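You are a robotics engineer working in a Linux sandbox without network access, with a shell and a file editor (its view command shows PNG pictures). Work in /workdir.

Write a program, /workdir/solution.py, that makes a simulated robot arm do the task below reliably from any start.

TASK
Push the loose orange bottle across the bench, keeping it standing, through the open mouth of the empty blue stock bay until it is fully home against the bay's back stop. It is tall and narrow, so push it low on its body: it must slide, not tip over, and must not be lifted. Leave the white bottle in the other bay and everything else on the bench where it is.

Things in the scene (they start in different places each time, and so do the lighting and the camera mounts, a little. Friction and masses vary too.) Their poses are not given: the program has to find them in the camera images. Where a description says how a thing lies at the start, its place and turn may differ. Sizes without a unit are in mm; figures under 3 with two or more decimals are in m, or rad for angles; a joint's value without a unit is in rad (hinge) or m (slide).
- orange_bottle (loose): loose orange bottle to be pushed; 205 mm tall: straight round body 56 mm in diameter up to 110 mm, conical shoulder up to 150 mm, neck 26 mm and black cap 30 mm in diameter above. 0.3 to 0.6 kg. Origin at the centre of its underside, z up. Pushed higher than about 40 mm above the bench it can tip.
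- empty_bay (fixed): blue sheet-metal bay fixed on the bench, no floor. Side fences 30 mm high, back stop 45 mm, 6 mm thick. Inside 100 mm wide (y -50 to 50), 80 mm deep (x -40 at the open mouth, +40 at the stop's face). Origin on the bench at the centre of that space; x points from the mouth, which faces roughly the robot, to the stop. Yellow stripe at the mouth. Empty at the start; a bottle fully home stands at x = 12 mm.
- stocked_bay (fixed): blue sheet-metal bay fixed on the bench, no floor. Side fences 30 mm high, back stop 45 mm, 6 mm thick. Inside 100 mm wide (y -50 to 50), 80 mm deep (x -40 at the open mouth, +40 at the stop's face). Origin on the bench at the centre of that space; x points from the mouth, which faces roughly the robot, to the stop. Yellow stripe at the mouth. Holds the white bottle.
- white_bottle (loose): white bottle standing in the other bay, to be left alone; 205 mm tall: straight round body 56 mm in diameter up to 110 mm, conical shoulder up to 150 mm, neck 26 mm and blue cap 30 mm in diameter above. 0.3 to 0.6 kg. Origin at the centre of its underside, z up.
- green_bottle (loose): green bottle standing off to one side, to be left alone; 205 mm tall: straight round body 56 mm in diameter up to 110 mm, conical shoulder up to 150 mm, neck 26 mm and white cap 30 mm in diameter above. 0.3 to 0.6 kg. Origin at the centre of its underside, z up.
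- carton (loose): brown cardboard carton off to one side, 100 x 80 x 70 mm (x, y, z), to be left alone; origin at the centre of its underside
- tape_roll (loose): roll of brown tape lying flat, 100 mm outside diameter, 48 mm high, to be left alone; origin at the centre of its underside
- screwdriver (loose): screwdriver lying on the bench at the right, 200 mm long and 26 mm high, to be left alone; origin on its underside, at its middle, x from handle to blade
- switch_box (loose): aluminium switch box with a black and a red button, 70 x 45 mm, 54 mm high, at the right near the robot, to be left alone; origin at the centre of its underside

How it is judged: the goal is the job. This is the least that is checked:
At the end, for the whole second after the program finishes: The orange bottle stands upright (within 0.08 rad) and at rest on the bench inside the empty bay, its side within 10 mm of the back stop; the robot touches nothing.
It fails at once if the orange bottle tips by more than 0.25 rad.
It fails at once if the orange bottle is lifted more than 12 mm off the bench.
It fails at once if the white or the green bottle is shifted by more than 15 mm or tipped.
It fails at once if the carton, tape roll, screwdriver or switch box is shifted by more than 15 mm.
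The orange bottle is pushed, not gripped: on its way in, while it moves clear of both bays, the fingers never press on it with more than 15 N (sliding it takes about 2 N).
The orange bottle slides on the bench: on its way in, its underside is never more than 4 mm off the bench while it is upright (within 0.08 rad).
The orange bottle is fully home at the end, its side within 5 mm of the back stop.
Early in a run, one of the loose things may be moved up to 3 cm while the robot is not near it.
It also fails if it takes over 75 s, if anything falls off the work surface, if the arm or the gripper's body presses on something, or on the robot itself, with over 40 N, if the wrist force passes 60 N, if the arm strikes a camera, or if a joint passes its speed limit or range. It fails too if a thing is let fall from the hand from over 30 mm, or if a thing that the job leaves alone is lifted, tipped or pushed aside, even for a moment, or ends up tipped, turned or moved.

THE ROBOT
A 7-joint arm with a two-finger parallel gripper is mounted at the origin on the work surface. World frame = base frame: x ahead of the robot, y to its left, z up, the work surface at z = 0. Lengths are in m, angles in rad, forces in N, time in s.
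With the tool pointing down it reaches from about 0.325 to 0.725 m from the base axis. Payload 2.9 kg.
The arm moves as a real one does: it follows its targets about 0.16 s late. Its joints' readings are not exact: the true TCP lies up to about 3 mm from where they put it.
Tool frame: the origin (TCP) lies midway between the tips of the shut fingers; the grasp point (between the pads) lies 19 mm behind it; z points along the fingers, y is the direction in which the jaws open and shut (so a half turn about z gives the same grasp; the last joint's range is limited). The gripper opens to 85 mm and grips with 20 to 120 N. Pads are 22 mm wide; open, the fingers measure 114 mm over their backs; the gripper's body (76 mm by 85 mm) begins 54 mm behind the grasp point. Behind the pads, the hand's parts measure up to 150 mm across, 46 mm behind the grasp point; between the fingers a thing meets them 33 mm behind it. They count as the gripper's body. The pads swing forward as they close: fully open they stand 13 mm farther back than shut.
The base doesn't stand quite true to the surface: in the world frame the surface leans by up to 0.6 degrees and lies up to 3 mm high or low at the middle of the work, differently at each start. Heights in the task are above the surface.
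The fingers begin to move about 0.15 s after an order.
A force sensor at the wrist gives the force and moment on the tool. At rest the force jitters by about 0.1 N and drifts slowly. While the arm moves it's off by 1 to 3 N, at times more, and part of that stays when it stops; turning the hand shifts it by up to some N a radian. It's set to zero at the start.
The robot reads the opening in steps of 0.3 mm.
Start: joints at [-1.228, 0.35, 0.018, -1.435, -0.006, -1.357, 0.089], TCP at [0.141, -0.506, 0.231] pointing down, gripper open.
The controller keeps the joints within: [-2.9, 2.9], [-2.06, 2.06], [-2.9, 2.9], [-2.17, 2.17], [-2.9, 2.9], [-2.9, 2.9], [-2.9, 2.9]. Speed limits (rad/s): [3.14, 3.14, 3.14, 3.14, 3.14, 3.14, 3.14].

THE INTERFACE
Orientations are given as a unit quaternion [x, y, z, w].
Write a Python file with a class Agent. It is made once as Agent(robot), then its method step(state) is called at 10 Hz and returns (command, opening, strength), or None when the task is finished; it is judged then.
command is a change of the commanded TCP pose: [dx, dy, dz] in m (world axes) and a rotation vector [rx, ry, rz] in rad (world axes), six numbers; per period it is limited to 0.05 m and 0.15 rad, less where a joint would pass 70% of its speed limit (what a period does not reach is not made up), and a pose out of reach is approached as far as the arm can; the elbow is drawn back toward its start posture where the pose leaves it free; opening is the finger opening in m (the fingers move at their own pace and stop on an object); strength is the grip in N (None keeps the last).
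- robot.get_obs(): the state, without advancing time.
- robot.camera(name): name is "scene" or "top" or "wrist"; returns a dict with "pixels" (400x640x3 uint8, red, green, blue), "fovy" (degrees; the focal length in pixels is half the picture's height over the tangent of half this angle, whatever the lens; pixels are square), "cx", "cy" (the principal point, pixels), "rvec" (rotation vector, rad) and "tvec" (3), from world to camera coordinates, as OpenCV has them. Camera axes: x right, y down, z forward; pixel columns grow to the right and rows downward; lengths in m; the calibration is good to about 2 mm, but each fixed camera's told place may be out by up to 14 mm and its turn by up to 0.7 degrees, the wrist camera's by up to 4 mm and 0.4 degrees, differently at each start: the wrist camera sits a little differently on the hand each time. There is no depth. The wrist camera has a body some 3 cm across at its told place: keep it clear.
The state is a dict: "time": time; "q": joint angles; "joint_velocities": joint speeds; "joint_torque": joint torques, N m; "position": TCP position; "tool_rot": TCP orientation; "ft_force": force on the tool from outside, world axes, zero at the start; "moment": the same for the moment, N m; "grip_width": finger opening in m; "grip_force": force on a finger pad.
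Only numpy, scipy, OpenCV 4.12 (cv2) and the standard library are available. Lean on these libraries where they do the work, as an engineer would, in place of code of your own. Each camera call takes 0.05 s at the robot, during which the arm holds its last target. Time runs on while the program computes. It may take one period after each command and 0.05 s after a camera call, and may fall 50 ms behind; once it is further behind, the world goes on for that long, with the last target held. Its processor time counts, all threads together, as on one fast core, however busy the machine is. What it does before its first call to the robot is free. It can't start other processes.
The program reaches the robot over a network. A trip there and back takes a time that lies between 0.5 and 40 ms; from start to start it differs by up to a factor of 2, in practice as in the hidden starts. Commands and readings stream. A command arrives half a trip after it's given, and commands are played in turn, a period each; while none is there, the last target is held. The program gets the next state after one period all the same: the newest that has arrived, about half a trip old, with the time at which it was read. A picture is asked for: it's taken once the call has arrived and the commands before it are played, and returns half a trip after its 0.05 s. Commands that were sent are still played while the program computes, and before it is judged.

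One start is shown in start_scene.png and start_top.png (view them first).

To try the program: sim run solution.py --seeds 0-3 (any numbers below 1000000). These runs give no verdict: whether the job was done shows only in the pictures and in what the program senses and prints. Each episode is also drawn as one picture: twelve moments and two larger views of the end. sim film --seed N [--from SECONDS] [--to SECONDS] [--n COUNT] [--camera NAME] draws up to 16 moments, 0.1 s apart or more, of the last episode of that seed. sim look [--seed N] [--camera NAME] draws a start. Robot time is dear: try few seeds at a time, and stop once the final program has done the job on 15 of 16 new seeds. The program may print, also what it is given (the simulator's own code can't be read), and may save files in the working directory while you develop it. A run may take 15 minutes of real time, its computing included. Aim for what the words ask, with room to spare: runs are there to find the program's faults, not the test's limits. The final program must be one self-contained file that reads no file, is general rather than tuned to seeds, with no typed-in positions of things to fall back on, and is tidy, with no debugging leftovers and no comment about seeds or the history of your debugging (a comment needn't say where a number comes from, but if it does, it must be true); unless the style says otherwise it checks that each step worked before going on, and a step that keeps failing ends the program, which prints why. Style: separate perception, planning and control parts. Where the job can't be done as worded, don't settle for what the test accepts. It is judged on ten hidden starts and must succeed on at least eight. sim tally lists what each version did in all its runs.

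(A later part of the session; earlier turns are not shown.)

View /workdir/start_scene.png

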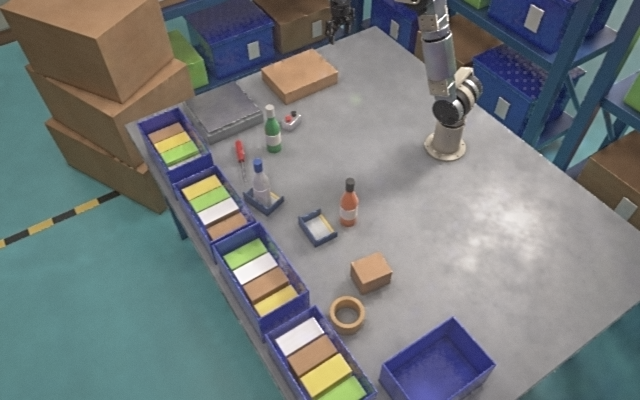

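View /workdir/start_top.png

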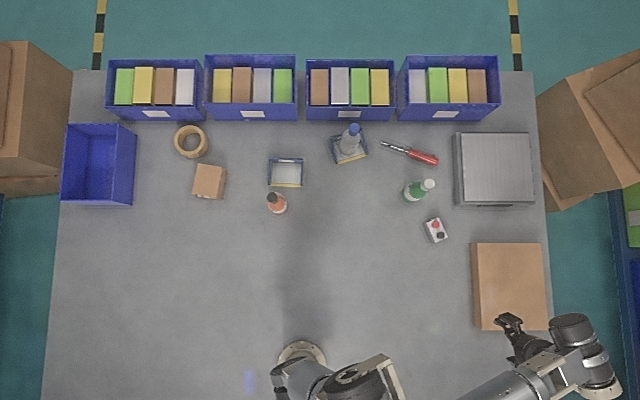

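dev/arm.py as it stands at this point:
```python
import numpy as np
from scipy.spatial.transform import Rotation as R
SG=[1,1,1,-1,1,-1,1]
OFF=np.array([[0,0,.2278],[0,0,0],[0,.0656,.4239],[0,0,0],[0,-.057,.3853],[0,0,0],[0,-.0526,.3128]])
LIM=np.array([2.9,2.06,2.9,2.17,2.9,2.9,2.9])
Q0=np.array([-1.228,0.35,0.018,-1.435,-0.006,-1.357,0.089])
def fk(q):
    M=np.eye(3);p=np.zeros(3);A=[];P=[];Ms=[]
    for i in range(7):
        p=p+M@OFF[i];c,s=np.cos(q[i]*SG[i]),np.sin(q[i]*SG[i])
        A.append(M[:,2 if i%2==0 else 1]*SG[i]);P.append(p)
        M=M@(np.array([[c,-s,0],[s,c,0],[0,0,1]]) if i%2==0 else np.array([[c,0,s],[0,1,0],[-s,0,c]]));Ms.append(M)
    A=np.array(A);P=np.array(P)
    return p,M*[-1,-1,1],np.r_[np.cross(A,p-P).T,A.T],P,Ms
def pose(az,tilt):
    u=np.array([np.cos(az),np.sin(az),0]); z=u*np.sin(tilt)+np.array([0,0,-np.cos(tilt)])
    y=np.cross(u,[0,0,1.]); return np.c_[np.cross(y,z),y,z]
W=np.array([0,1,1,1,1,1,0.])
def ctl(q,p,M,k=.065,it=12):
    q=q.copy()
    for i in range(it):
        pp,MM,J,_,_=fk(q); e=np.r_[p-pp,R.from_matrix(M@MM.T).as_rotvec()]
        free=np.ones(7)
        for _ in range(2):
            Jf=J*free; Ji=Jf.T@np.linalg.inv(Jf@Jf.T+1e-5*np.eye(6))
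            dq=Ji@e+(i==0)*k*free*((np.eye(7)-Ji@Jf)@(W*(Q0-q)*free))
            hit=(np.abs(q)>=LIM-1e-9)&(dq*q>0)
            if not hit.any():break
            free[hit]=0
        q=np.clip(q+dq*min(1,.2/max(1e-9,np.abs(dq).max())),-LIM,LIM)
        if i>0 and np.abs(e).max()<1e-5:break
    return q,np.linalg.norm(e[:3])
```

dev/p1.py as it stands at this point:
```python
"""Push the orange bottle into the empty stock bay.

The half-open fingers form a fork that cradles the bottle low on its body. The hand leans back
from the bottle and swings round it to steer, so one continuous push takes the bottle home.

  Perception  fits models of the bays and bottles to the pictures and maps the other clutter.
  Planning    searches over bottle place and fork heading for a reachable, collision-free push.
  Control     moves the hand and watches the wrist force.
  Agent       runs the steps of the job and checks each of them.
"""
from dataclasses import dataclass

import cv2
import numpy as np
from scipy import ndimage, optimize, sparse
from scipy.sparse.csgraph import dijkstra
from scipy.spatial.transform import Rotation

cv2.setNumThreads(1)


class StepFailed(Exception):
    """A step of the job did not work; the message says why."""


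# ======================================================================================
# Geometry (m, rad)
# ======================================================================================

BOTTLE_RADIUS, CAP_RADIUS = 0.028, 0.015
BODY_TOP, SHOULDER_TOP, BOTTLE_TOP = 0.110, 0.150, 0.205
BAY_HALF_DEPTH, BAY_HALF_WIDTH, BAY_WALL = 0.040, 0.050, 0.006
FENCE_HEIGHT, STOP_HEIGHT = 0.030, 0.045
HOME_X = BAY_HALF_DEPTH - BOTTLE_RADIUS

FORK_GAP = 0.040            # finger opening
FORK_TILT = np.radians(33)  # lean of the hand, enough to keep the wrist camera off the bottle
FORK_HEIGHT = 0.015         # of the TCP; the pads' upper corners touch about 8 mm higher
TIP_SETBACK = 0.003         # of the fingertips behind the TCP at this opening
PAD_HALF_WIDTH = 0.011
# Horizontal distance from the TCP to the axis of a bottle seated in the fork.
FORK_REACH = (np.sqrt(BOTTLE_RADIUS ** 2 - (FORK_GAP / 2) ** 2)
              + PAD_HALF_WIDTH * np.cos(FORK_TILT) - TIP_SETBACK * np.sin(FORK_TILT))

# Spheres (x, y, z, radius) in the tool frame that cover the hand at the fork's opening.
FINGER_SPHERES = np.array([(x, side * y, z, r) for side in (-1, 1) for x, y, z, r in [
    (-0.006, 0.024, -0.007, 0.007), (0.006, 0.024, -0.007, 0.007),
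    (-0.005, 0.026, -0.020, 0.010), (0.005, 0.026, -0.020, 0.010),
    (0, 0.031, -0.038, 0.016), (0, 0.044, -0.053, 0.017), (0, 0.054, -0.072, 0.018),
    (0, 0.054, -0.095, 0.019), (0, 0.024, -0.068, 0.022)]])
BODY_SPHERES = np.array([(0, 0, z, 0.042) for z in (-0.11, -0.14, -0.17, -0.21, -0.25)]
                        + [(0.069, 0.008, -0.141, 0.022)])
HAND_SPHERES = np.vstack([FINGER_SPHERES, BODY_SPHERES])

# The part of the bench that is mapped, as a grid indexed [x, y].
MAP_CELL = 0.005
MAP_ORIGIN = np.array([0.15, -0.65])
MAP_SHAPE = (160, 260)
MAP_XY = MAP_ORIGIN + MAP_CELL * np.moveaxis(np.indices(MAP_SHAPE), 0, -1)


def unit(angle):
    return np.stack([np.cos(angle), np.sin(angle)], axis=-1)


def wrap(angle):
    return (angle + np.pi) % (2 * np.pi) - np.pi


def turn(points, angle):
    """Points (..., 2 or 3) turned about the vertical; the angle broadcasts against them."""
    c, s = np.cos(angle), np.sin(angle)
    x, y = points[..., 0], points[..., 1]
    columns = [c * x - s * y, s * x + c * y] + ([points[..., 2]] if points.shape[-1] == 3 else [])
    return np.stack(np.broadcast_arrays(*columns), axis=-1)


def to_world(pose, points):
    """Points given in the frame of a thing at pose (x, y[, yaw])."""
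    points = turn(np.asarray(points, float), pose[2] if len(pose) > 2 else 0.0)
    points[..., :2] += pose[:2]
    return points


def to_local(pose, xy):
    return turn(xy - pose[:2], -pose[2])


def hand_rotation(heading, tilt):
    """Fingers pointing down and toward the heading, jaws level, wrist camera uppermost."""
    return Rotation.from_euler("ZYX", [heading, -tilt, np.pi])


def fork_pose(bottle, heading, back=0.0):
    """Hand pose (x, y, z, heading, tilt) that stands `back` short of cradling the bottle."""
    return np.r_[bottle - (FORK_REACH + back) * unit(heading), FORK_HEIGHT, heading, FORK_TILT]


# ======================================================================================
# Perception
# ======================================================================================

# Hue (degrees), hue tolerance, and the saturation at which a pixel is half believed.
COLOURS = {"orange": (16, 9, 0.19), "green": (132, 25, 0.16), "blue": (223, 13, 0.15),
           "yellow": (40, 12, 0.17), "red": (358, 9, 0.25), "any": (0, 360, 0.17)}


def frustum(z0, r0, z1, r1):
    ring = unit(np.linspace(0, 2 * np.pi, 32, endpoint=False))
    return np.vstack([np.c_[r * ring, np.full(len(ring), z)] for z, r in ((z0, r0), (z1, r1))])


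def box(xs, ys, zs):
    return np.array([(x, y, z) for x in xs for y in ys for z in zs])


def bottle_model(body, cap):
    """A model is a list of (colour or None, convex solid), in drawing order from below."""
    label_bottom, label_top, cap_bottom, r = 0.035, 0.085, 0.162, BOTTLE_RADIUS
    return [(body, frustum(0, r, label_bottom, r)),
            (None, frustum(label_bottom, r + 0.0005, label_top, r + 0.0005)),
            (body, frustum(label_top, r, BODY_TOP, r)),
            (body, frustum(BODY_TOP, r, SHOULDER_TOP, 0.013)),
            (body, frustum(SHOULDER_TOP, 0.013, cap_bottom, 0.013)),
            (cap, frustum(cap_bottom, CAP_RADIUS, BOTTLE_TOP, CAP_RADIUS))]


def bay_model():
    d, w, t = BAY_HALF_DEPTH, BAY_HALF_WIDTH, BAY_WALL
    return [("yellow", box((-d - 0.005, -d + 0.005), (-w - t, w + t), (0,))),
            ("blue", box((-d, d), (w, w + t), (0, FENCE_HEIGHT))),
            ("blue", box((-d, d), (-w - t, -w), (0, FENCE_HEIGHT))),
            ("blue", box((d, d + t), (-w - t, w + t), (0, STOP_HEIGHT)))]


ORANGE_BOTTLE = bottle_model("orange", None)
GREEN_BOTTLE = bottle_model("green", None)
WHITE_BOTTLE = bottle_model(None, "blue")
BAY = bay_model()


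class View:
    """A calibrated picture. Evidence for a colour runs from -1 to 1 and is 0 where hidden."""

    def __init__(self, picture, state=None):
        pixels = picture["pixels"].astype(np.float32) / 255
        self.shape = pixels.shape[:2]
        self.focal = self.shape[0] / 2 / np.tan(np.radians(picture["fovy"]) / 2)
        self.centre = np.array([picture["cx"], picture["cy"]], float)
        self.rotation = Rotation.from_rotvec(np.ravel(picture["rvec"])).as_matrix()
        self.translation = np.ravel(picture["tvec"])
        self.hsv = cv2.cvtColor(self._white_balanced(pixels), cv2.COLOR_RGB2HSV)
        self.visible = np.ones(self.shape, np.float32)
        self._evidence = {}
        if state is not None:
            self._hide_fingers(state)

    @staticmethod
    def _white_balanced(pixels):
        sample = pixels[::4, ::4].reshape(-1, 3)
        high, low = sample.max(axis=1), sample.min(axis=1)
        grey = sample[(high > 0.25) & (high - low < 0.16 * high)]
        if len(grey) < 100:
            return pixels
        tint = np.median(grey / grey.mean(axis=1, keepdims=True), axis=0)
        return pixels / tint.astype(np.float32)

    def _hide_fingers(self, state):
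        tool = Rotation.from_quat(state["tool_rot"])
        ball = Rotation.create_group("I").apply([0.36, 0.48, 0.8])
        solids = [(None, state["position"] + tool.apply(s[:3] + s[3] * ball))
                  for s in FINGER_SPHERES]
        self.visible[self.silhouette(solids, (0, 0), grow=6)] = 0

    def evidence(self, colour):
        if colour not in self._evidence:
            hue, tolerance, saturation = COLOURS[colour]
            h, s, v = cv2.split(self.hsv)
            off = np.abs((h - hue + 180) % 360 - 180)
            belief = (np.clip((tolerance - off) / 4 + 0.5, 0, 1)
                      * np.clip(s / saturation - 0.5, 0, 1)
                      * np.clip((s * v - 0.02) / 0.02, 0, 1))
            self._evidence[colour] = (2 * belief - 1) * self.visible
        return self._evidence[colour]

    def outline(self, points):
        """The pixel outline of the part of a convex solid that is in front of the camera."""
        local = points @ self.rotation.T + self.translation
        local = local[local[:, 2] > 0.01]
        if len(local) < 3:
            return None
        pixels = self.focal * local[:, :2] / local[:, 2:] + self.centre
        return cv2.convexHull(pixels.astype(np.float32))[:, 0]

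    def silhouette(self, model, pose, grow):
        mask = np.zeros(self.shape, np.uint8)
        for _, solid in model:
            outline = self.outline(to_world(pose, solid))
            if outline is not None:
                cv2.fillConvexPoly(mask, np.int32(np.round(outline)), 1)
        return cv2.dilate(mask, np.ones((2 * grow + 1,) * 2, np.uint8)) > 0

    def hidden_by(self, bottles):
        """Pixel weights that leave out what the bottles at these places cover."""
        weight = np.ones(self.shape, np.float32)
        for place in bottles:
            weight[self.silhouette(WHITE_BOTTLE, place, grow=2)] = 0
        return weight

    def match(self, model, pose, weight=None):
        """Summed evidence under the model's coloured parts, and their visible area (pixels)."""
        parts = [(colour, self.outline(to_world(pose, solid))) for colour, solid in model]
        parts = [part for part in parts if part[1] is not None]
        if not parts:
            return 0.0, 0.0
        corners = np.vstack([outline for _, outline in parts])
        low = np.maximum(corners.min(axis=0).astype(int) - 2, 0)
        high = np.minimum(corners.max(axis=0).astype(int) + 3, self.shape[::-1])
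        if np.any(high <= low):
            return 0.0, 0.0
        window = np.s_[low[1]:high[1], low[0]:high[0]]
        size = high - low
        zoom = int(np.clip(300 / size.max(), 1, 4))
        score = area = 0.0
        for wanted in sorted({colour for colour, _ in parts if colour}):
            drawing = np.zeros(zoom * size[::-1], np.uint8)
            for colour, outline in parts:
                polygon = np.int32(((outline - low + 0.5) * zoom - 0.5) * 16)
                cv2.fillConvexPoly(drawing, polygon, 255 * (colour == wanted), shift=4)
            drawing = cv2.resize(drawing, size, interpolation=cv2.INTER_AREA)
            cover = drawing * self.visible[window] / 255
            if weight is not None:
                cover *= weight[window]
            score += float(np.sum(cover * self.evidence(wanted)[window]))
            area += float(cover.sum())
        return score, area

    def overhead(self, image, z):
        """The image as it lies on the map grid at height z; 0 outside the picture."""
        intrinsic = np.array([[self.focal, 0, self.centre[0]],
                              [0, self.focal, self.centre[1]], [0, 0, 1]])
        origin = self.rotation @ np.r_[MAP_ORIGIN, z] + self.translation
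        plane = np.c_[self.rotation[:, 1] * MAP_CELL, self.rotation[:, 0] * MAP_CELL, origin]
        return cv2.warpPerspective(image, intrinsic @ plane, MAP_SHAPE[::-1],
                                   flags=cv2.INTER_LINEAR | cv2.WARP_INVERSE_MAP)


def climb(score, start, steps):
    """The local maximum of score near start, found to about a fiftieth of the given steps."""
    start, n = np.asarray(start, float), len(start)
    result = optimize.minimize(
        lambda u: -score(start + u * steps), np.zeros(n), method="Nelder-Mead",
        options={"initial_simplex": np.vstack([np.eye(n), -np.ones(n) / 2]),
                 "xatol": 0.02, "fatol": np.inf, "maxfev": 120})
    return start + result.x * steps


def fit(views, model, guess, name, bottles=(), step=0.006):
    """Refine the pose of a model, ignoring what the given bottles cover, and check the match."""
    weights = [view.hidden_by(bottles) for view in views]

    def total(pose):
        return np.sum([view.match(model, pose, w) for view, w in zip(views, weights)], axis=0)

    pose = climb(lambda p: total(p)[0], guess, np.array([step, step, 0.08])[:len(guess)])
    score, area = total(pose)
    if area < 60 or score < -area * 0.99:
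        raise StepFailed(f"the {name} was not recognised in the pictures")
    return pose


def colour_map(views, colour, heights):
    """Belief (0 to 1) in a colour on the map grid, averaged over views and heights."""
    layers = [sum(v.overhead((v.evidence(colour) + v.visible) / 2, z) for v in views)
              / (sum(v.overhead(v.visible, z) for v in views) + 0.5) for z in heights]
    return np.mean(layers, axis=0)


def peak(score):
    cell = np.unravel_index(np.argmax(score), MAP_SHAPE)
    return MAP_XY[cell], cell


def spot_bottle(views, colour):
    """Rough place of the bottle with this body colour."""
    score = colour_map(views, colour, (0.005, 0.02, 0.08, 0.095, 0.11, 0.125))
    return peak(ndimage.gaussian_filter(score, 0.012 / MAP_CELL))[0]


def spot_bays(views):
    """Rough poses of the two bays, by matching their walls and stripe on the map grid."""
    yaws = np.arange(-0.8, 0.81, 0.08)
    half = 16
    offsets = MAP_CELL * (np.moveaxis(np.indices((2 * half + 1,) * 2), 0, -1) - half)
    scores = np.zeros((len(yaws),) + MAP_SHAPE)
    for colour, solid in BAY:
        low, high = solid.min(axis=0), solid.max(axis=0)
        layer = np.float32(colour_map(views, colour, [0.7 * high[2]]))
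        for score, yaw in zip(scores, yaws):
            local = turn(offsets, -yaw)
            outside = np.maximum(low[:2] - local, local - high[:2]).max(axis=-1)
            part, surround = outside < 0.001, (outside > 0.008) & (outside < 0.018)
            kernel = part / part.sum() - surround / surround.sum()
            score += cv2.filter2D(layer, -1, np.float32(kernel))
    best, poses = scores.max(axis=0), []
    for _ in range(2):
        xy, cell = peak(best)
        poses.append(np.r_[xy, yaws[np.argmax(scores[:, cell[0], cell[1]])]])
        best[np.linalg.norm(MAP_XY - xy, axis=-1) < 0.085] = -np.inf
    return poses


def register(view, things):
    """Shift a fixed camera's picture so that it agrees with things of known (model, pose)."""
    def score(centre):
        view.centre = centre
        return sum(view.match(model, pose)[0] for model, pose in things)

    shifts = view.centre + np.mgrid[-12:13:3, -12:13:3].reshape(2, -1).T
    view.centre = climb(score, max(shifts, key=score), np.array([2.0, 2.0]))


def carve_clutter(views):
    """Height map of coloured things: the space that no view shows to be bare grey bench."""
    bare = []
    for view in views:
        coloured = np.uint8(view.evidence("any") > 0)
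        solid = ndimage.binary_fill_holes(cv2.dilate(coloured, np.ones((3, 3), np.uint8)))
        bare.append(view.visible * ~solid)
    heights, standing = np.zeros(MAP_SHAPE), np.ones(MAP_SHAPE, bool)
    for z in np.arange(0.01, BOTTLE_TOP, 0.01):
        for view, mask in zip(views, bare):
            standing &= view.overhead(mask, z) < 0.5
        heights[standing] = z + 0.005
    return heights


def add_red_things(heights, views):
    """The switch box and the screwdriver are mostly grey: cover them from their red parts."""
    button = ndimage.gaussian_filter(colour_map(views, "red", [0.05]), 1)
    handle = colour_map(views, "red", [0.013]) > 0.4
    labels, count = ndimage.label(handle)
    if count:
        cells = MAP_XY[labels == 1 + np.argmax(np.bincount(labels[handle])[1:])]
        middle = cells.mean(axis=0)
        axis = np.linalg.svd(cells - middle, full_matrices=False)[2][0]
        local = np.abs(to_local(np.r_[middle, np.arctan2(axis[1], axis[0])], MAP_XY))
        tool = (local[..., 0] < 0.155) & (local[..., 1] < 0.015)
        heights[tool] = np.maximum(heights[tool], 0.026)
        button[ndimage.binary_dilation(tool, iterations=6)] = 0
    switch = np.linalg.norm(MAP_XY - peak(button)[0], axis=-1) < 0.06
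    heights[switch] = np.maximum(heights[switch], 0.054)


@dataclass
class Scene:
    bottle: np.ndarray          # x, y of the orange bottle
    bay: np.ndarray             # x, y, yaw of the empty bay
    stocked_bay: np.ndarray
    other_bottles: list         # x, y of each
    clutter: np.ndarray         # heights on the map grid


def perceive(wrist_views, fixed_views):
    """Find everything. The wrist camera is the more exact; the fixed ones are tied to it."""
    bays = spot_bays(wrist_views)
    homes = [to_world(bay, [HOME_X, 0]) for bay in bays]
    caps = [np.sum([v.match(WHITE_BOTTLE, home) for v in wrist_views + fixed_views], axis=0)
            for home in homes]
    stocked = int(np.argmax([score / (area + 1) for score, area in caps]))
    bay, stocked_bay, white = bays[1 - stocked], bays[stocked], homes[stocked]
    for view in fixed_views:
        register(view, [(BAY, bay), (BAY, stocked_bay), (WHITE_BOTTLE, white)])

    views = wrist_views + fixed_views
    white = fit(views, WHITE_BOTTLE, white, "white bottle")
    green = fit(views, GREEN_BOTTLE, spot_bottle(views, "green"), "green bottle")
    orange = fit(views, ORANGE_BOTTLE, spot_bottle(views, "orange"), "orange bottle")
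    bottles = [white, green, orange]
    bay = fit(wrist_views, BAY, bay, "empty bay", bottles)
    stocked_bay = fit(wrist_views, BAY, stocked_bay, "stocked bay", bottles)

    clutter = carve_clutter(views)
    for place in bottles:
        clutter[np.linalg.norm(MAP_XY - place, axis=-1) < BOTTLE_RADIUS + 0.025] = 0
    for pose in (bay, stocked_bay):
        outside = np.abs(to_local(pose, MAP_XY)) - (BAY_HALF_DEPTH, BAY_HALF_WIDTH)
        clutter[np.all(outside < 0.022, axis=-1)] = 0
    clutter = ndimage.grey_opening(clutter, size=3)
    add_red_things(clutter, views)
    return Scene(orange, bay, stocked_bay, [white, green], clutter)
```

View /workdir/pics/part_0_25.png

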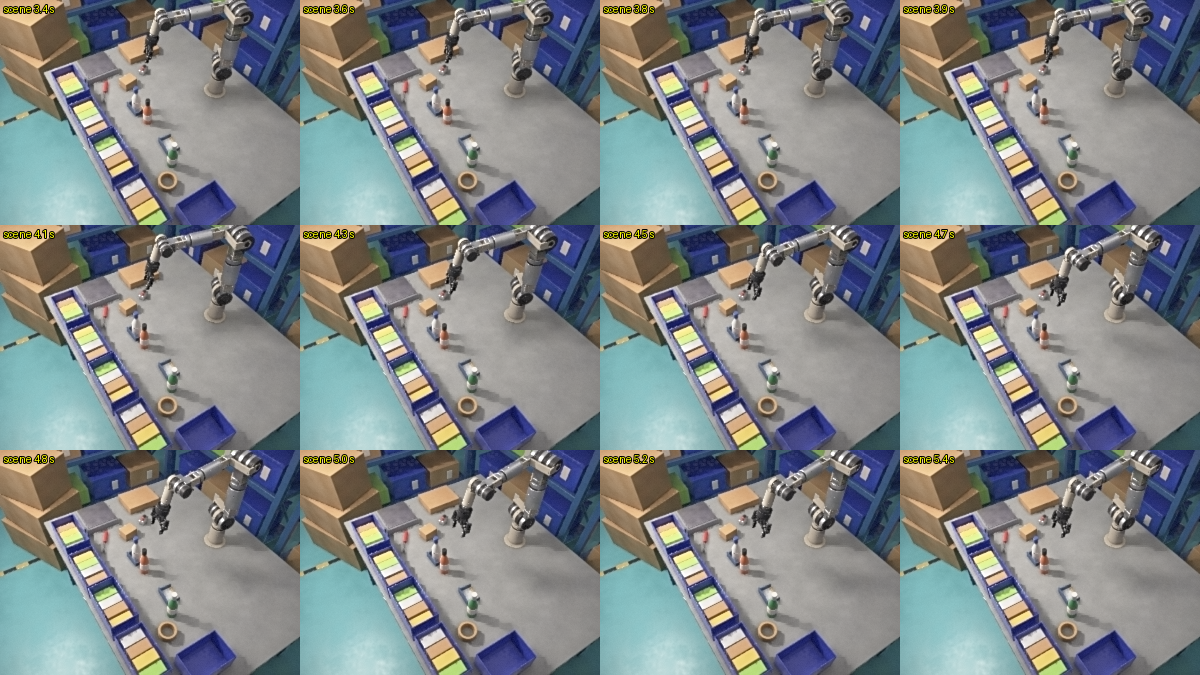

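```bash
cd /workdir; python3 - <<'E'
s=open('dev/p1.py').read()
s=s.replace("score < -area * 0.99","score < -0.1 * area")
s=s.replace("box((-d - 0.005, -d + 0.005)","box((-d, -d + 0.010)").replace('(0, 360, 0.17)','(0, 360, 0.15)')
s=s.replace('''    bay = fit(wrist_views, BAY, bay, "empty bay", bottles)
    stocked_bay = fit(wrist_views, BAY, stocked_bay, "stocked bay", bottles)
''','''    bay = fit(steepest(wrist_views, bay, 1), BAY, bay, "empty bay", bottles)
    stocked_bay = fit(steepest(wrist_views, stocked_bay, 2), BAY, stocked_bay, "stocked bay",
                      bottles)
''')
s=s.replace('''def colour_map(''','''def steepest(views, pose, count):
    """The views taken from most nearly above a place; calibration errors matter least in them."""
    return sorted(views, key=lambda view: np.linalg.norm(view.place[:2] - pose[:2]))[:count]


def colour_map(''')
s=s.replace('''        self.hsv =''','''        self.place = -self.rotation.T @ self.translation
        self.hsv =''')
s=s.replace('''    clutter = ndimage.grey_opening(clutter, size=3)
''','''    clutter = ndimage.grey_opening(clutter, size=3)     # drop specks
    clutter = ndimage.grey_closing(clutter, size=11)    # fill hollows and grey labels
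    clutter[clutter > 0] = np.maximum(clutter[clutter > 0], CARTON_HEIGHT)
''')
s=s.replace("HOME_X = BAY","CARTON_HEIGHT = 0.070\nHOME_X = BAY")
s=s.replace('''HAND_SPHERES = np.vstack([FINGER_SPHERES, BODY_SPHERES])
''','''WRIST_LENGTH = 0.3128       # from the TCP back to the wrist joint
SHOULDER = np.array([0, 0, 0.2278])
# The wrist motor sticks out to a side that depends on the arm's posture: cover all the low ones.
WRIST_SPHERES = np.array([(*(radius * unit(angle)), -WRIST_LENGTH, 0.042) for radius in (0.05, 0.09)
                          for angle in np.radians([120, 150, 180, 210, 240])])
HAND_SPHERES = np.vstack([FINGER_SPHERES, BODY_SPHERES, WRIST_SPHERES])
''')
s=s.replace('''    return Rotation.from_euler("ZYX", [heading, -tilt, np.pi])''','''    angles = np.stack(np.broadcast_arrays(heading, -tilt, np.pi), axis=-1)
    return Rotation.from_euler("ZYX", angles)''')
s=s.replace('''    return np.r_[bottle - (FORK_REACH + back) * unit(heading), FORK_HEIGHT, heading, FORK_TILT]
''','''    xy = bottle - (FORK_REACH + back) * unit(heading)
    columns = xy[..., 0], xy[..., 1], FORK_HEIGHT, heading, FORK_TILT
    return np.stack(np.broadcast_arrays(*columns), axis=-1)


def cradled(pose):
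    """The place of a bottle seated in the fork at this hand pose."""
    return pose[..., :2] + FORK_REACH * unit(pose[..., 3])


def bearing(xy):
    return np.arctan2(xy[..., 1], xy[..., 0])
''')
s+='''

# ======================================================================================
# Planning
# ======================================================================================

TRAVEL_HEIGHT = 0.25        # of the TCP, clear of the bottles
STAND_OFF = 0.020           # the fork comes down and goes up this far short of the bottle
PUSH_CONE = np.radians(30)  # push direction off the heading; the fork holds up to 45 degrees
LOOSE_MARGIN = 0.008        # kept around things that would move if touched
# Distance from the shoulder to the wrist: what the arm can do, and what it does with ease.
REACH_LIMITS, REACH_EASY = (0.305, 0.785), (0.37, 0.75)
MAX_SWING = np.radians(150)  # of the heading from straight out, for the last joint's range
LATTICE_CELL, LATTICE_TURN = 0.01, np.radians(15)


def survey_poses():
    return [np.r_[0.5 * unit(b), 0.31, b, 0.26] for b in (-0.45, 0.0, 0.45)]


def overhead_pose(xy):
    """Hand upright, with the wrist camera straight above a place."""
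    heading = bearing(xy)
    return np.r_[xy[:2] - BODY_SPHERES[-1, 0] * unit(heading), TRAVEL_HEIGHT, heading, 0.0]


def way_up(low):
    """Hand poses from a low one to travel height: first straight up, then turning upright."""
    return np.array([low, np.r_[low[:2], 0.10, low[3:]], np.r_[low[:2], TRAVEL_HEIGHT, low[3], 0]])


class Planner:
    """Plans pushes through a scene."""

    def __init__(self, scene):
        self.scene = scene
        heights = self._obstacle_heights(scene)
        levels = np.arange(0, 0.3, MAP_CELL)
        occupied = levels < heights[..., None] + np.where(heights > 0, MAP_CELL / 2, 0)[..., None]
        self.distance = ndimage.distance_transform_edt(~occupied, MAP_CELL) - MAP_CELL / 4

    @staticmethod
    def _obstacle_heights(scene):
        grow = 2 * round(LOOSE_MARGIN / MAP_CELL) + 1
        heights = ndimage.grey_dilation(scene.clutter, size=grow)
        for place in scene.other_bottles:
            radius = np.linalg.norm(MAP_XY - place, axis=-1) - LOOSE_MARGIN
            profile = np.interp(radius, [CAP_RADIUS, CAP_RADIUS + 0.001, BOTTLE_RADIUS],
                                [BOTTLE_TOP + LOOSE_MARGIN, SHOULDER_TOP, BODY_TOP], right=0)
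            heights = np.maximum(heights, profile)
        for pose in (scene.bay, scene.stocked_bay):
            local = to_local(pose, MAP_XY)
            for _, solid in BAY:
                low, high = solid.min(axis=0), solid.max(axis=0)
                inside = np.all((local > low[:2] - 0.001) & (local < high[:2] + 0.001), axis=-1)
                heights[inside] = np.maximum(heights[inside], high[2])
        return heights

    def _clearance(self, points):
        cells = (points - np.r_[MAP_ORIGIN, 0]) / MAP_CELL
        return ndimage.map_coordinates(self.distance, np.moveaxis(cells, -1, 0), order=1,
                                       mode="nearest")

    def _hand_penalty(self, poses):
        """Extra cost per metre at hand poses (n, 5); infinite if blocked or out of reach."""
        tool = hand_rotation(poses[:, 3], poses[:, 4]).as_matrix()
        reach = np.linalg.norm(poses[:, :3] - WRIST_LENGTH * tool[:, :, 2] - SHOULDER, axis=1)
        swing = np.abs(poses[:, 3] - bearing(poses))
        possible = (reach > REACH_LIMITS[0]) & (reach < REACH_LIMITS[1]) & (swing < MAX_SWING)
        centres = (poses[possible, None, :3]
                   + HAND_SPHERES[:, :3] @ tool[possible].transpose(0, 2, 1))
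        clearance = np.full(len(poses), -1.0)
        clearance[possible] = (self._clearance(centres) - HAND_SPHERES[:, 3]).min(axis=1)
        strain = np.interp(reach, [REACH_LIMITS[0], *REACH_EASY, REACH_LIMITS[1]], [1, 0, 0, 1])
        penalty = 3 * strain ** 2 + 8 * np.clip(1 - clearance / 0.025, 0, None) ** 2
        return np.where(clearance > 0, penalty, np.inf)

    def _bottle_penalty(self, xy):
        clearance = self._clearance(np.c_[xy, np.zeros(len(xy))]) - BOTTLE_RADIUS
        penalty = 12 * np.clip(1 - clearance / 0.025, 0, None) ** 2
        return np.where(clearance > -0.005, penalty, np.inf)

    def _approach_cost(self, bottle, heading):
        corners = way_up(fork_pose(bottle, heading, STAND_OFF))
        poses = np.vstack([np.linspace(a, b, 12) for a, b in zip(corners, corners[1:])])
        return 0.04 * self._hand_penalty(poses).max()

    def _finish_cost(self, xy, heading):
        """Cost of the straight push home from states just inside the bay; else infinite."""
        bay = self.scene.bay
        x, y = to_local(bay, xy).T
        askew = np.abs(heading - bay[2])
        ready = (x > -0.012) & (x < HOME_X + 0.01) & (np.abs(y) < 0.010) & (askew < PUSH_CONE)
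        cost = np.full(len(xy), np.inf)
        if ready.any():
            home = to_world(bay, np.c_[np.full(ready.sum(), HOME_X), y[ready]])
            cost[ready] = (3 * np.abs(y[ready]) + 0.05 * askew[ready]
                           + 0.02 * self._hand_penalty(fork_pose(home, heading[ready])))
        return cost

    @staticmethod
    def _graph(penalty, headings):
        """Moves between lattice states [x, y, heading]: pushes within the cone, and swings."""
        moves = [((0, 0, side), np.full(len(headings), 0.06 * LATTICE_TURN)) for side in (-1, 1)]
        for step in np.mgrid[-2:3, -2:3].reshape(2, -1).T:
            if np.gcd(*step) == 1:
                off = np.abs(wrap(bearing(step) - headings)) / PUSH_CONE
                length = LATTICE_CELL * np.linalg.norm(step) * (1 + 0.5 * off ** 2)
                moves.append(((*step, 0), np.where(off < 1.001, length, np.inf)))
        free = np.nonzero(np.isfinite(penalty))
        padded = np.pad(penalty, 2, constant_values=np.inf)
        sources, targets, costs = [], [], []
        for step, length in moves:
            after = tuple(index + d for index, d in zip(free, step))
            mean = (penalty[free] + padded[tuple(index + 2 for index in after)]) / 2
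            cost = length[free[2]] * (1 + mean)
            keep = np.isfinite(cost)
            sources.append(np.ravel_multi_index([i[keep] for i in free], penalty.shape))
            targets.append(np.ravel_multi_index([i[keep] for i in after], penalty.shape))
            costs.append(cost[keep])
        edges = np.concatenate(costs), (np.concatenate(sources), np.concatenate(targets))
        return sparse.csr_matrix(edges, shape=(penalty.size,) * 2)

    def route(self, bottle):
        """Hand poses that push the bottle from its place to just inside the empty bay."""
        ends = np.array([bottle, self.scene.bay[:2]])
        low = np.floor((ends.min(axis=0) - (0.20, 0.14) - bottle) / LATTICE_CELL)
        high = np.ceil((ends.max(axis=0) + (0.06, 0.14) - bottle) / LATTICE_CELL)
        xs, ys = (bottle[i] + LATTICE_CELL * np.arange(low[i], high[i] + 1) for i in range(2))
        headings = LATTICE_TURN * np.arange(-12, 13)
        lattice = np.stack(np.meshgrid(xs, ys, headings, indexing="ij"), axis=-1)
        states = lattice.reshape(-1, 3)
        xy, heading = states[:, :2], states[:, 2]
        penalty = self._bottle_penalty(xy) + self._hand_penalty(fork_pose(xy, heading))
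        graph = self._graph(penalty.reshape(lattice.shape[:3]), headings)

        starts = np.flatnonzero(np.linalg.norm(xy - bottle, axis=1) < 1e-6)
        approach = np.array([self._approach_cost(bottle, h) for h in headings]) + 0 * starts
        approach[np.isinf(penalty[starts])] = np.inf
        starts, approach = starts[np.isfinite(approach)], approach[np.isfinite(approach)]
        if not len(starts):
            raise StepFailed("there is no room or reach to get the fingers to the bottle")
        travel, before = dijkstra(graph, indices=starts, return_predecessors=True)
        total = approach[:, None] + travel + self._finish_cost(xy, heading)
        start, goal = np.unravel_index(np.argmin(total), total.shape)
        if np.isinf(total[start, goal]):
            raise StepFailed("there is no free way to push the bottle into the bay")
        path = [goal]
        while path[-1] != starts[start]:
            path.append(before[start, path[-1]])
        path = self._smoothed(states[path[::-1]])
        return fork_pose(path[:, :2], path[:, 2])

    @staticmethod
    def _smoothed(path):
        """The lattice path with its corners rounded and its ends kept."""
        if len(path) < 2:
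            return path
        fine = ndimage.zoom(path, (4, 1), order=1)
        padded = np.pad(fine, ((20, 20), (0, 0)), mode="reflect", reflect_type="odd")
        return ndimage.gaussian_filter1d(padded, 4, axis=0)[20:-20]


# ======================================================================================
# Control
# ======================================================================================

PERIOD = 0.1
SETTLE_STEPS = 4


@dataclass(frozen=True)
class Pace:
    speed: float        # m/s
    turn_rate: float    # rad/s
    ramp: float         # s to get up to speed


TRAVEL = Pace(0.35, 1.2, 0.5)
DESCEND = Pace(0.12, 0.6, 0.4)
PUSH = Pace(0.045, 0.5, 0.4)
SEAT = Pace(0.025, 0.3, 0.3)
FEEL = Pace(0.007, 0.1, 0.1)

COLLISION_FORCE = 12.0      # N; sliding the bottle takes a few
STOP_FORCE = 6.0            # N more than at rest, once the bottle meets the back stop


class Hand:
    """Moves the hand through poses (x, y, z, heading, tilt). Moves are generators of commands."""

    def __init__(self):
        self.state = None

    @property
    def pose(self):
        position = np.asarray(self.state["position"])
        heading, pitch, _ = Rotation.from_quat(self.state["tool_rot"]).as_euler("ZYX")
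        return np.r_[position, bearing(position) + wrap(heading - bearing(position)), -pitch]

    @property
    def force(self):
        return np.array(self.state["ft_force"])

    def hold(self, steps):
        for _ in range(steps):
            yield np.zeros(6)

    @staticmethod
    def _timed(poses, pace):
        """The path through the poses, sampled once a period, with gentle starts and stops."""
        change = np.diff(poses, axis=0)
        durations = np.hypot(np.linalg.norm(change[:, :3], axis=1) / pace.speed,
                             np.linalg.norm(change[:, 3:], axis=1) / pace.turn_rate)
        times = np.r_[0, np.cumsum(durations)]
        steps, ramp = int(times[-1] / PERIOD) + 1, round(pace.ramp / PERIOD)
        rate = np.convolve(np.ones(steps), np.hanning(ramp + 2)[1:-1])
        clock = times[-1] * np.r_[0, np.cumsum(rate)] / rate.sum()
        return np.stack([np.interp(clock, times, column) for column in poses.T], axis=1)

    def follow(self, poses, pace, stop_force=None):
        """Go through the poses and settle. With stop_force, end at once if it is felt and
        return True. Fails on a collision or if the arm leaves the path."""
        path = self._timed(np.vstack([self.pose, poses]), pace)
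        path = np.vstack([path] + [path[-1]] * SETTLE_STEPS)
        rotation, rest_force = Rotation.from_quat(self.state["tool_rot"]), self.force
        slack = 0.006 + 0.08 * pace.speed
        for i in range(1, len(path)):
            wanted = hand_rotation(*path[i, 3:])
            yield np.r_[path[i, :3] - path[i - 1, :3], (wanted * rotation.inv()).as_rotvec()]
            rotation = wanted
            force = np.linalg.norm(self.force - rest_force)
            if stop_force is not None and force > stop_force:
                return True
            if force > COLLISION_FORCE:
                raise StepFailed(f"the hand met an unexpected force of {force:.0f} N")
            lag = np.linalg.norm(path[max(i - 6, 0):i + 1, :3] - self.pose[:3], axis=1).min()
            if lag > slack:
                raise StepFailed(f"the arm strayed {1000 * lag:.0f} mm from its path")
        askew = (Rotation.from_quat(self.state["tool_rot"]) * rotation.inv()).magnitude()
        if askew > 0.06:
            raise StepFailed(f"the hand fell {askew:.2f} rad short of its turn")
        return False


# ======================================================================================
# The job
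# ======================================================================================

QUIET_TIME = 4.0            # s before the first look, since things may still be moved early on
LAST_START = 52.0           # s; a later attempt would not finish in time
DEADLINE = 72.0
ATTEMPTS = 3
LEG_LENGTH = 0.16           # of a push between two looks at the fork
SEAT_TOLERANCE = 0.010
HOME_TOLERANCE = 0.0035
DEPTH_DOUBT = 0.012         # in where the back stop is, as seen from above


class Agent:
    def __init__(self, robot):
        self.robot = robot
        self.hand = Hand()
        self.job = self._job()

    def step(self, state):
        self.hand.state = state
        if state["time"] > DEADLINE:
            print("Stopped: out of time.")
            return None
        try:
            command = next(self.job, None)
        except StepFailed as failure:
            print(f"Stopped: {failure}.")
            return None
        return None if command is None else (command, FORK_GAP, None)

    def _job(self):
        scene = yield from self._retry(self._survey)
        planner = Planner(scene)
        yield from self._retry(self._stock, scene, planner)

    def _retry(self, step, *arguments):
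        for attempt in range(1, ATTEMPTS + 1):
            try:
                return (yield from step(*arguments))
            except StepFailed as failure:
                yield from self._withdraw()
                if attempt == ATTEMPTS or self.hand.state["time"] > LAST_START:
                    raise
                print(f"Trying again: {failure}.")

    def _wrist_view(self):
        return View(self.robot.camera("wrist"), self.hand.state)

    def _survey(self):
        while self.hand.state["time"] < QUIET_TIME:
            yield from self.hand.hold(1)
        fixed = [View(self.robot.camera(name)) for name in ("top", "scene")]
        wrist = []
        for pose in survey_poses():
            yield from self.hand.hold(1)
            yield from self.hand.follow([pose], TRAVEL)
            wrist.append(self._wrist_view())
        return perceive(wrist, fixed)

    def _look_from_above(self, scene):
        """Update the bottle's place from straight above it, and return the view."""
        yield from self.hand.follow([overhead_pose(scene.bottle)], TRAVEL)
        view = self._wrist_view()
        scene.bottle = fit([view], ORANGE_BOTTLE, spot_bottle([view], "orange"), "orange bottle")
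        return view

    def _stock(self, scene, planner):
        """One attempt at the whole push."""
        yield from self._look_from_above(scene)
        route = planner.route(scene.bottle)
        descent = way_up(fork_pose(scene.bottle, route[0, 3], STAND_OFF))[::-1]
        yield from self.hand.follow(descent[:1], TRAVEL)
        yield from self.hand.follow(descent[1:], DESCEND)
        yield from self.hand.follow(route[:1], SEAT)
        self._check_fork(scene)

        length = np.linalg.norm(np.diff(cradled(route), axis=0), axis=1).sum()
        for leg in np.array_split(route, int(length / LEG_LENGTH) + 1):
            try:
                yield from self.hand.follow(leg, PUSH)
            finally:
                scene.bottle = cradled(self.hand.pose)
            self._check_fork(scene)
        yield from self._press_home(scene)
        yield from self._withdraw()
        yield from self._check_home(scene)

    def _check_fork(self, scene):
        expected = cradled(self.hand.pose)
        scene.bottle = fit([self._wrist_view()], ORANGE_BOTTLE, expected, "bottle in the fork")
        offset = np.linalg.norm(scene.bottle - expected)
        if offset > SEAT_TOLERANCE:
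            raise StepFailed(f"the bottle is {1000 * offset:.0f} mm out of the fork")

    def _press_home(self, scene):
        """Creep along the bay until the back stop is felt."""
        pose = self.hand.pose
        side = to_local(scene.bay, cradled(pose))[1]
        beyond = fork_pose(to_world(scene.bay, [HOME_X + DEPTH_DOUBT, side]), pose[3])
        felt = yield from self.hand.follow([beyond], FEEL, STOP_FORCE)
        scene.bottle = cradled(self.hand.pose)
        if not felt:
            raise StepFailed("the back stop was not felt")

    def _withdraw(self):
        """Back the fork off the bottle and lift the hand clear."""
        yield from self.hand.hold(1)
        pose = self.hand.pose
        if pose[2] < 2 * FORK_HEIGHT:
            pose = fork_pose(cradled(pose), pose[3], STAND_OFF)
            yield from self.hand.follow([pose], SEAT, np.inf)
        if pose[2] < TRAVEL_HEIGHT - 0.02:
            yield from self.hand.follow(way_up(pose)[1:], DESCEND)

    def _check_home(self, scene):
        view = yield from self._look_from_above(scene)
        bay = fit([view], BAY, scene.bay, "bay", scene.other_bottles + [scene.bottle])
        gap = HOME_X - to_local(bay, scene.bottle)[0]
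        if gap > HOME_TOLERANCE:
            raise StepFailed(f"the bottle stands {1000 * gap:.1f} mm short of the back stop")
        print(f"Done: the bottle is home (gap to the back stop seen as {1000 * gap:.1f} mm).")
'''
s=s.replace(" + 0 * starts","")
open('solution.py','w').write(s)
E
cat > dev/mc.py <<'E'
import sys,time,pickle;sys.path[:0]=['dev','.']
from solution import *
import arm
from multiprocessing import Pool
np.set_printoptions(precision=3,suppress=True,linewidth=170)
def layout(seed):
    g=np.random.default_rng(seed);U=g.uniform
    while 1:
        b=[np.r_[U(.53,.71),U(-.26,.26),U(-.3,.3)] for _ in range(2)]
        o=np.r_[U(.39,.66),U(-.19,.19)];sd=g.choice([-1,1])
        gr=np.r_[U(.46,.6),sd*U(.29,.38)];ca=np.r_[U(.46,.58),-sd*U(.31,.4),U(-.7,.7)];tp=np.r_[U(.6,.72),U(.3,.4)]
        def db(p,q): return np.linalg.norm(np.maximum(np.abs(to_local(p,q)-(.003,0))-(.043,.056),0))
        if np.linalg.norm(b[0][:2]-b[1][:2])<.15 or min(db(p,o) for p in b)<.04: continue
        if abs(b[0][1]-b[1][1])<.075: continue
        if min(db(p,gr) for p in b)<.05 or min(db(p,ca[:2]) for p in b)<.08 or min(db(p,tp) for p in b)<.07 or np.linalg.norm(tp-gr)<.1: continue
        break
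    H=np.zeros(MAP_SHAPE);H[MAP_XY[...,0]>.785]=.2;H[(MAP_XY[...,1]>.55)&(MAP_XY[...,0]>.48)]=.2
    H[np.all(np.abs(to_local(ca,MAP_XY))<(.055,.045),-1)]=.09;H[np.linalg.norm(MAP_XY-tp,axis=-1)<.052]=.07
    return Scene(o,b[0],b[1],[to_world(b[1],[.007,U(-.01,.01)]),gr],H)
def spheres(q):
    p,M,J,P,Ms=arm.fk(q);S=[]
    for y in (-.045,0,.04): S.append((*(P[5]+Ms[5]@[0,y,0]),.042))
    for z in (.06,.12,.18,.24,.30): S.append((*(P[5]+Ms[4]@[0,0,-z]),.045))
    for y in (0,.05,.1): S.append((*(P[3]+Ms[2]@[0,-y,0]),.07))
    return np.array(S)
def run(seed):
    sc=layout(seed);t=time.process_time();pl=Planner(sc)
    try: r=pl.route(sc.bottle)
    except StepFailed as e: return seed,str(e),sc,None
    t=time.process_time()-t
    d=way_up(fork_pose(sc.bottle,r[0,3],STAND_OFF))[::-1];home=fork_pose(to_world(sc.bay,[HOME_X,0]),r[-1,3]);bk=fork_pose(cradled(home),home[3],STAND_OFF)
    cur=np.r_[.141,-.506,.231,-1.302,0];q=arm.Q0.copy();o=dict(t=t,T=0,err=0,rot=0,dq=0,arm=1,lim=0)
    segs=[([p],TRAVEL) for p in survey_poses()]+[([overhead_pose(sc.bottle)],TRAVEL),(d[:1],TRAVEL),(d[1:],DESCEND),(r[:1],SEAT),(r,PUSH),([home],FEEL),([bk],SEAT),(way_up(bk)[1:],DESCEND),([overhead_pose(cradled(home))],TRAVEL)]
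    for k,(ps,pace) in enumerate(segs):
        P=Hand._timed(np.vstack([cur,ps]),pace);P=np.vstack([P]+[P[-1]]*4);cur=P[-1];o['T']+=len(P)*.1
        for p in P:
            M=hand_rotation(*p[3:]);q2,e=arm.ctl(q,p[:3],M.as_matrix());dq=np.abs(q2-q).max()*10;q=q2
            if dq>o['dq']:o['dq']=dq;o['k']=k
            o['err']=max(o['err'],e*1000);o['rot']=max(o['rot'],(Rotation.from_matrix(arm.fk(q)[1])*M.inv()).magnitude());o['lim']=max(o['lim'],(np.abs(q)/arm.LIM)[[0,1,2,4,5,6]].max())
            S=spheres(q);S=S[S[:,0]>.2];o['arm']=min(o['arm'],(pl._clearance(S[:,:3])-S[:,3]).min() if len(S) else 1)
    c=cradled(r);v=np.diff(c,axis=0);ok=np.linalg.norm(v,axis=1)>5e-4
    o['off']=np.degrees(np.abs(wrap(bearing(v)-r[1:,3]))[ok].max());o['bc']=(pl._clearance(np.c_[c,0*c[:,0]])-.028).min()
    tool=hand_rotation(r[:,3],r[:,4]).as_matrix();o['hc']=(pl._clearance(r[:,None,:3]+HAND_SPHERES[:,:3]@tool.transpose(0,2,1))-HAND_SPHERES[:,3]).min()
    return seed,o,sc,r
def pic(sc,r,label=''):
    im=cv2.cvtColor(np.uint8(255-np.sqrt(Planner._obstacle_heights(sc))*500),cv2.COLOR_GRAY2BGR);im=cv2.resize(im,None,fx=2,fy=2,interpolation=0)
    px=lambda p:tuple(int(v) for v in ((p[:2]-MAP_ORIGIN)/MAP_CELL*2+.5)[::-1])
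    cv2.circle(im,px(sc.bottle),11,(0,128,255),-1);cv2.circle(im,px(sc.bay),3,(0,200,0),-1)
    if r is not None:
        for p in r[::8]:cv2.line(im,px(p),px(p[:2]-.05*unit(p[3])),(255,100,0))
        cv2.polylines(im,[np.array([px(c) for c in cradled(r)])],False,(0,0,255))
    im=np.ascontiguousarray(im[60:270,80:440][::-1,::-1]);cv2.putText(im,label,(3,200),0,.5,(0,0,0));return im
if __name__=='__main__':
    res=Pool(4).map(run,range(int(sys.argv[1])));bad=[];good=[]
    for s,o,sc,r in res:
        if r is None: print(s,o,sc.bottle,sc.bay);bad.append(pic(sc,r,str(s)))
        elif o['err']>1 or o['rot']>.01 or o['dq']>2.1 or o['arm']<.005 or o['off']>42 or o['lim']>.99: print(s,{k:round(float(v),3) for k,v in o.items()});bad.append(pic(sc,r,str(s)))
        else: good.append(pic(sc,r))
    O=[o for s,o,sc,r in res if r is not None]
    for k in O[0]: print(k,np.percentile([o[k] for o in O],[0,10,50,90,100]))
    im=(bad[:20]+good)[:25];cv2.imwrite('m.png',np.vstack([np.hstack(im[i:i+5]) for i in range(0,25,5)]))
E
export OMP_NUM_THREADS=1 OPENBLAS_NUM_THREADS=1; time python3 dev/mc.py 120
```

```text
Traceback (most recent call last):
  File "/workdir/dev/mc.py", line 2, in <module>
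    from solution import *
  File "/workdir/solution.py", line 57, in <module>
    WRIST_SPHERES = np.array([(*(radius * unit(angle)), -WRIST_LENGTH, 0.042) for radius in (0.05, 0.09)
                                          ^^^^
NameError: name 'unit' is not defined

real	0m1.235s
user	0m0.646s
sys	0m0.227s
```

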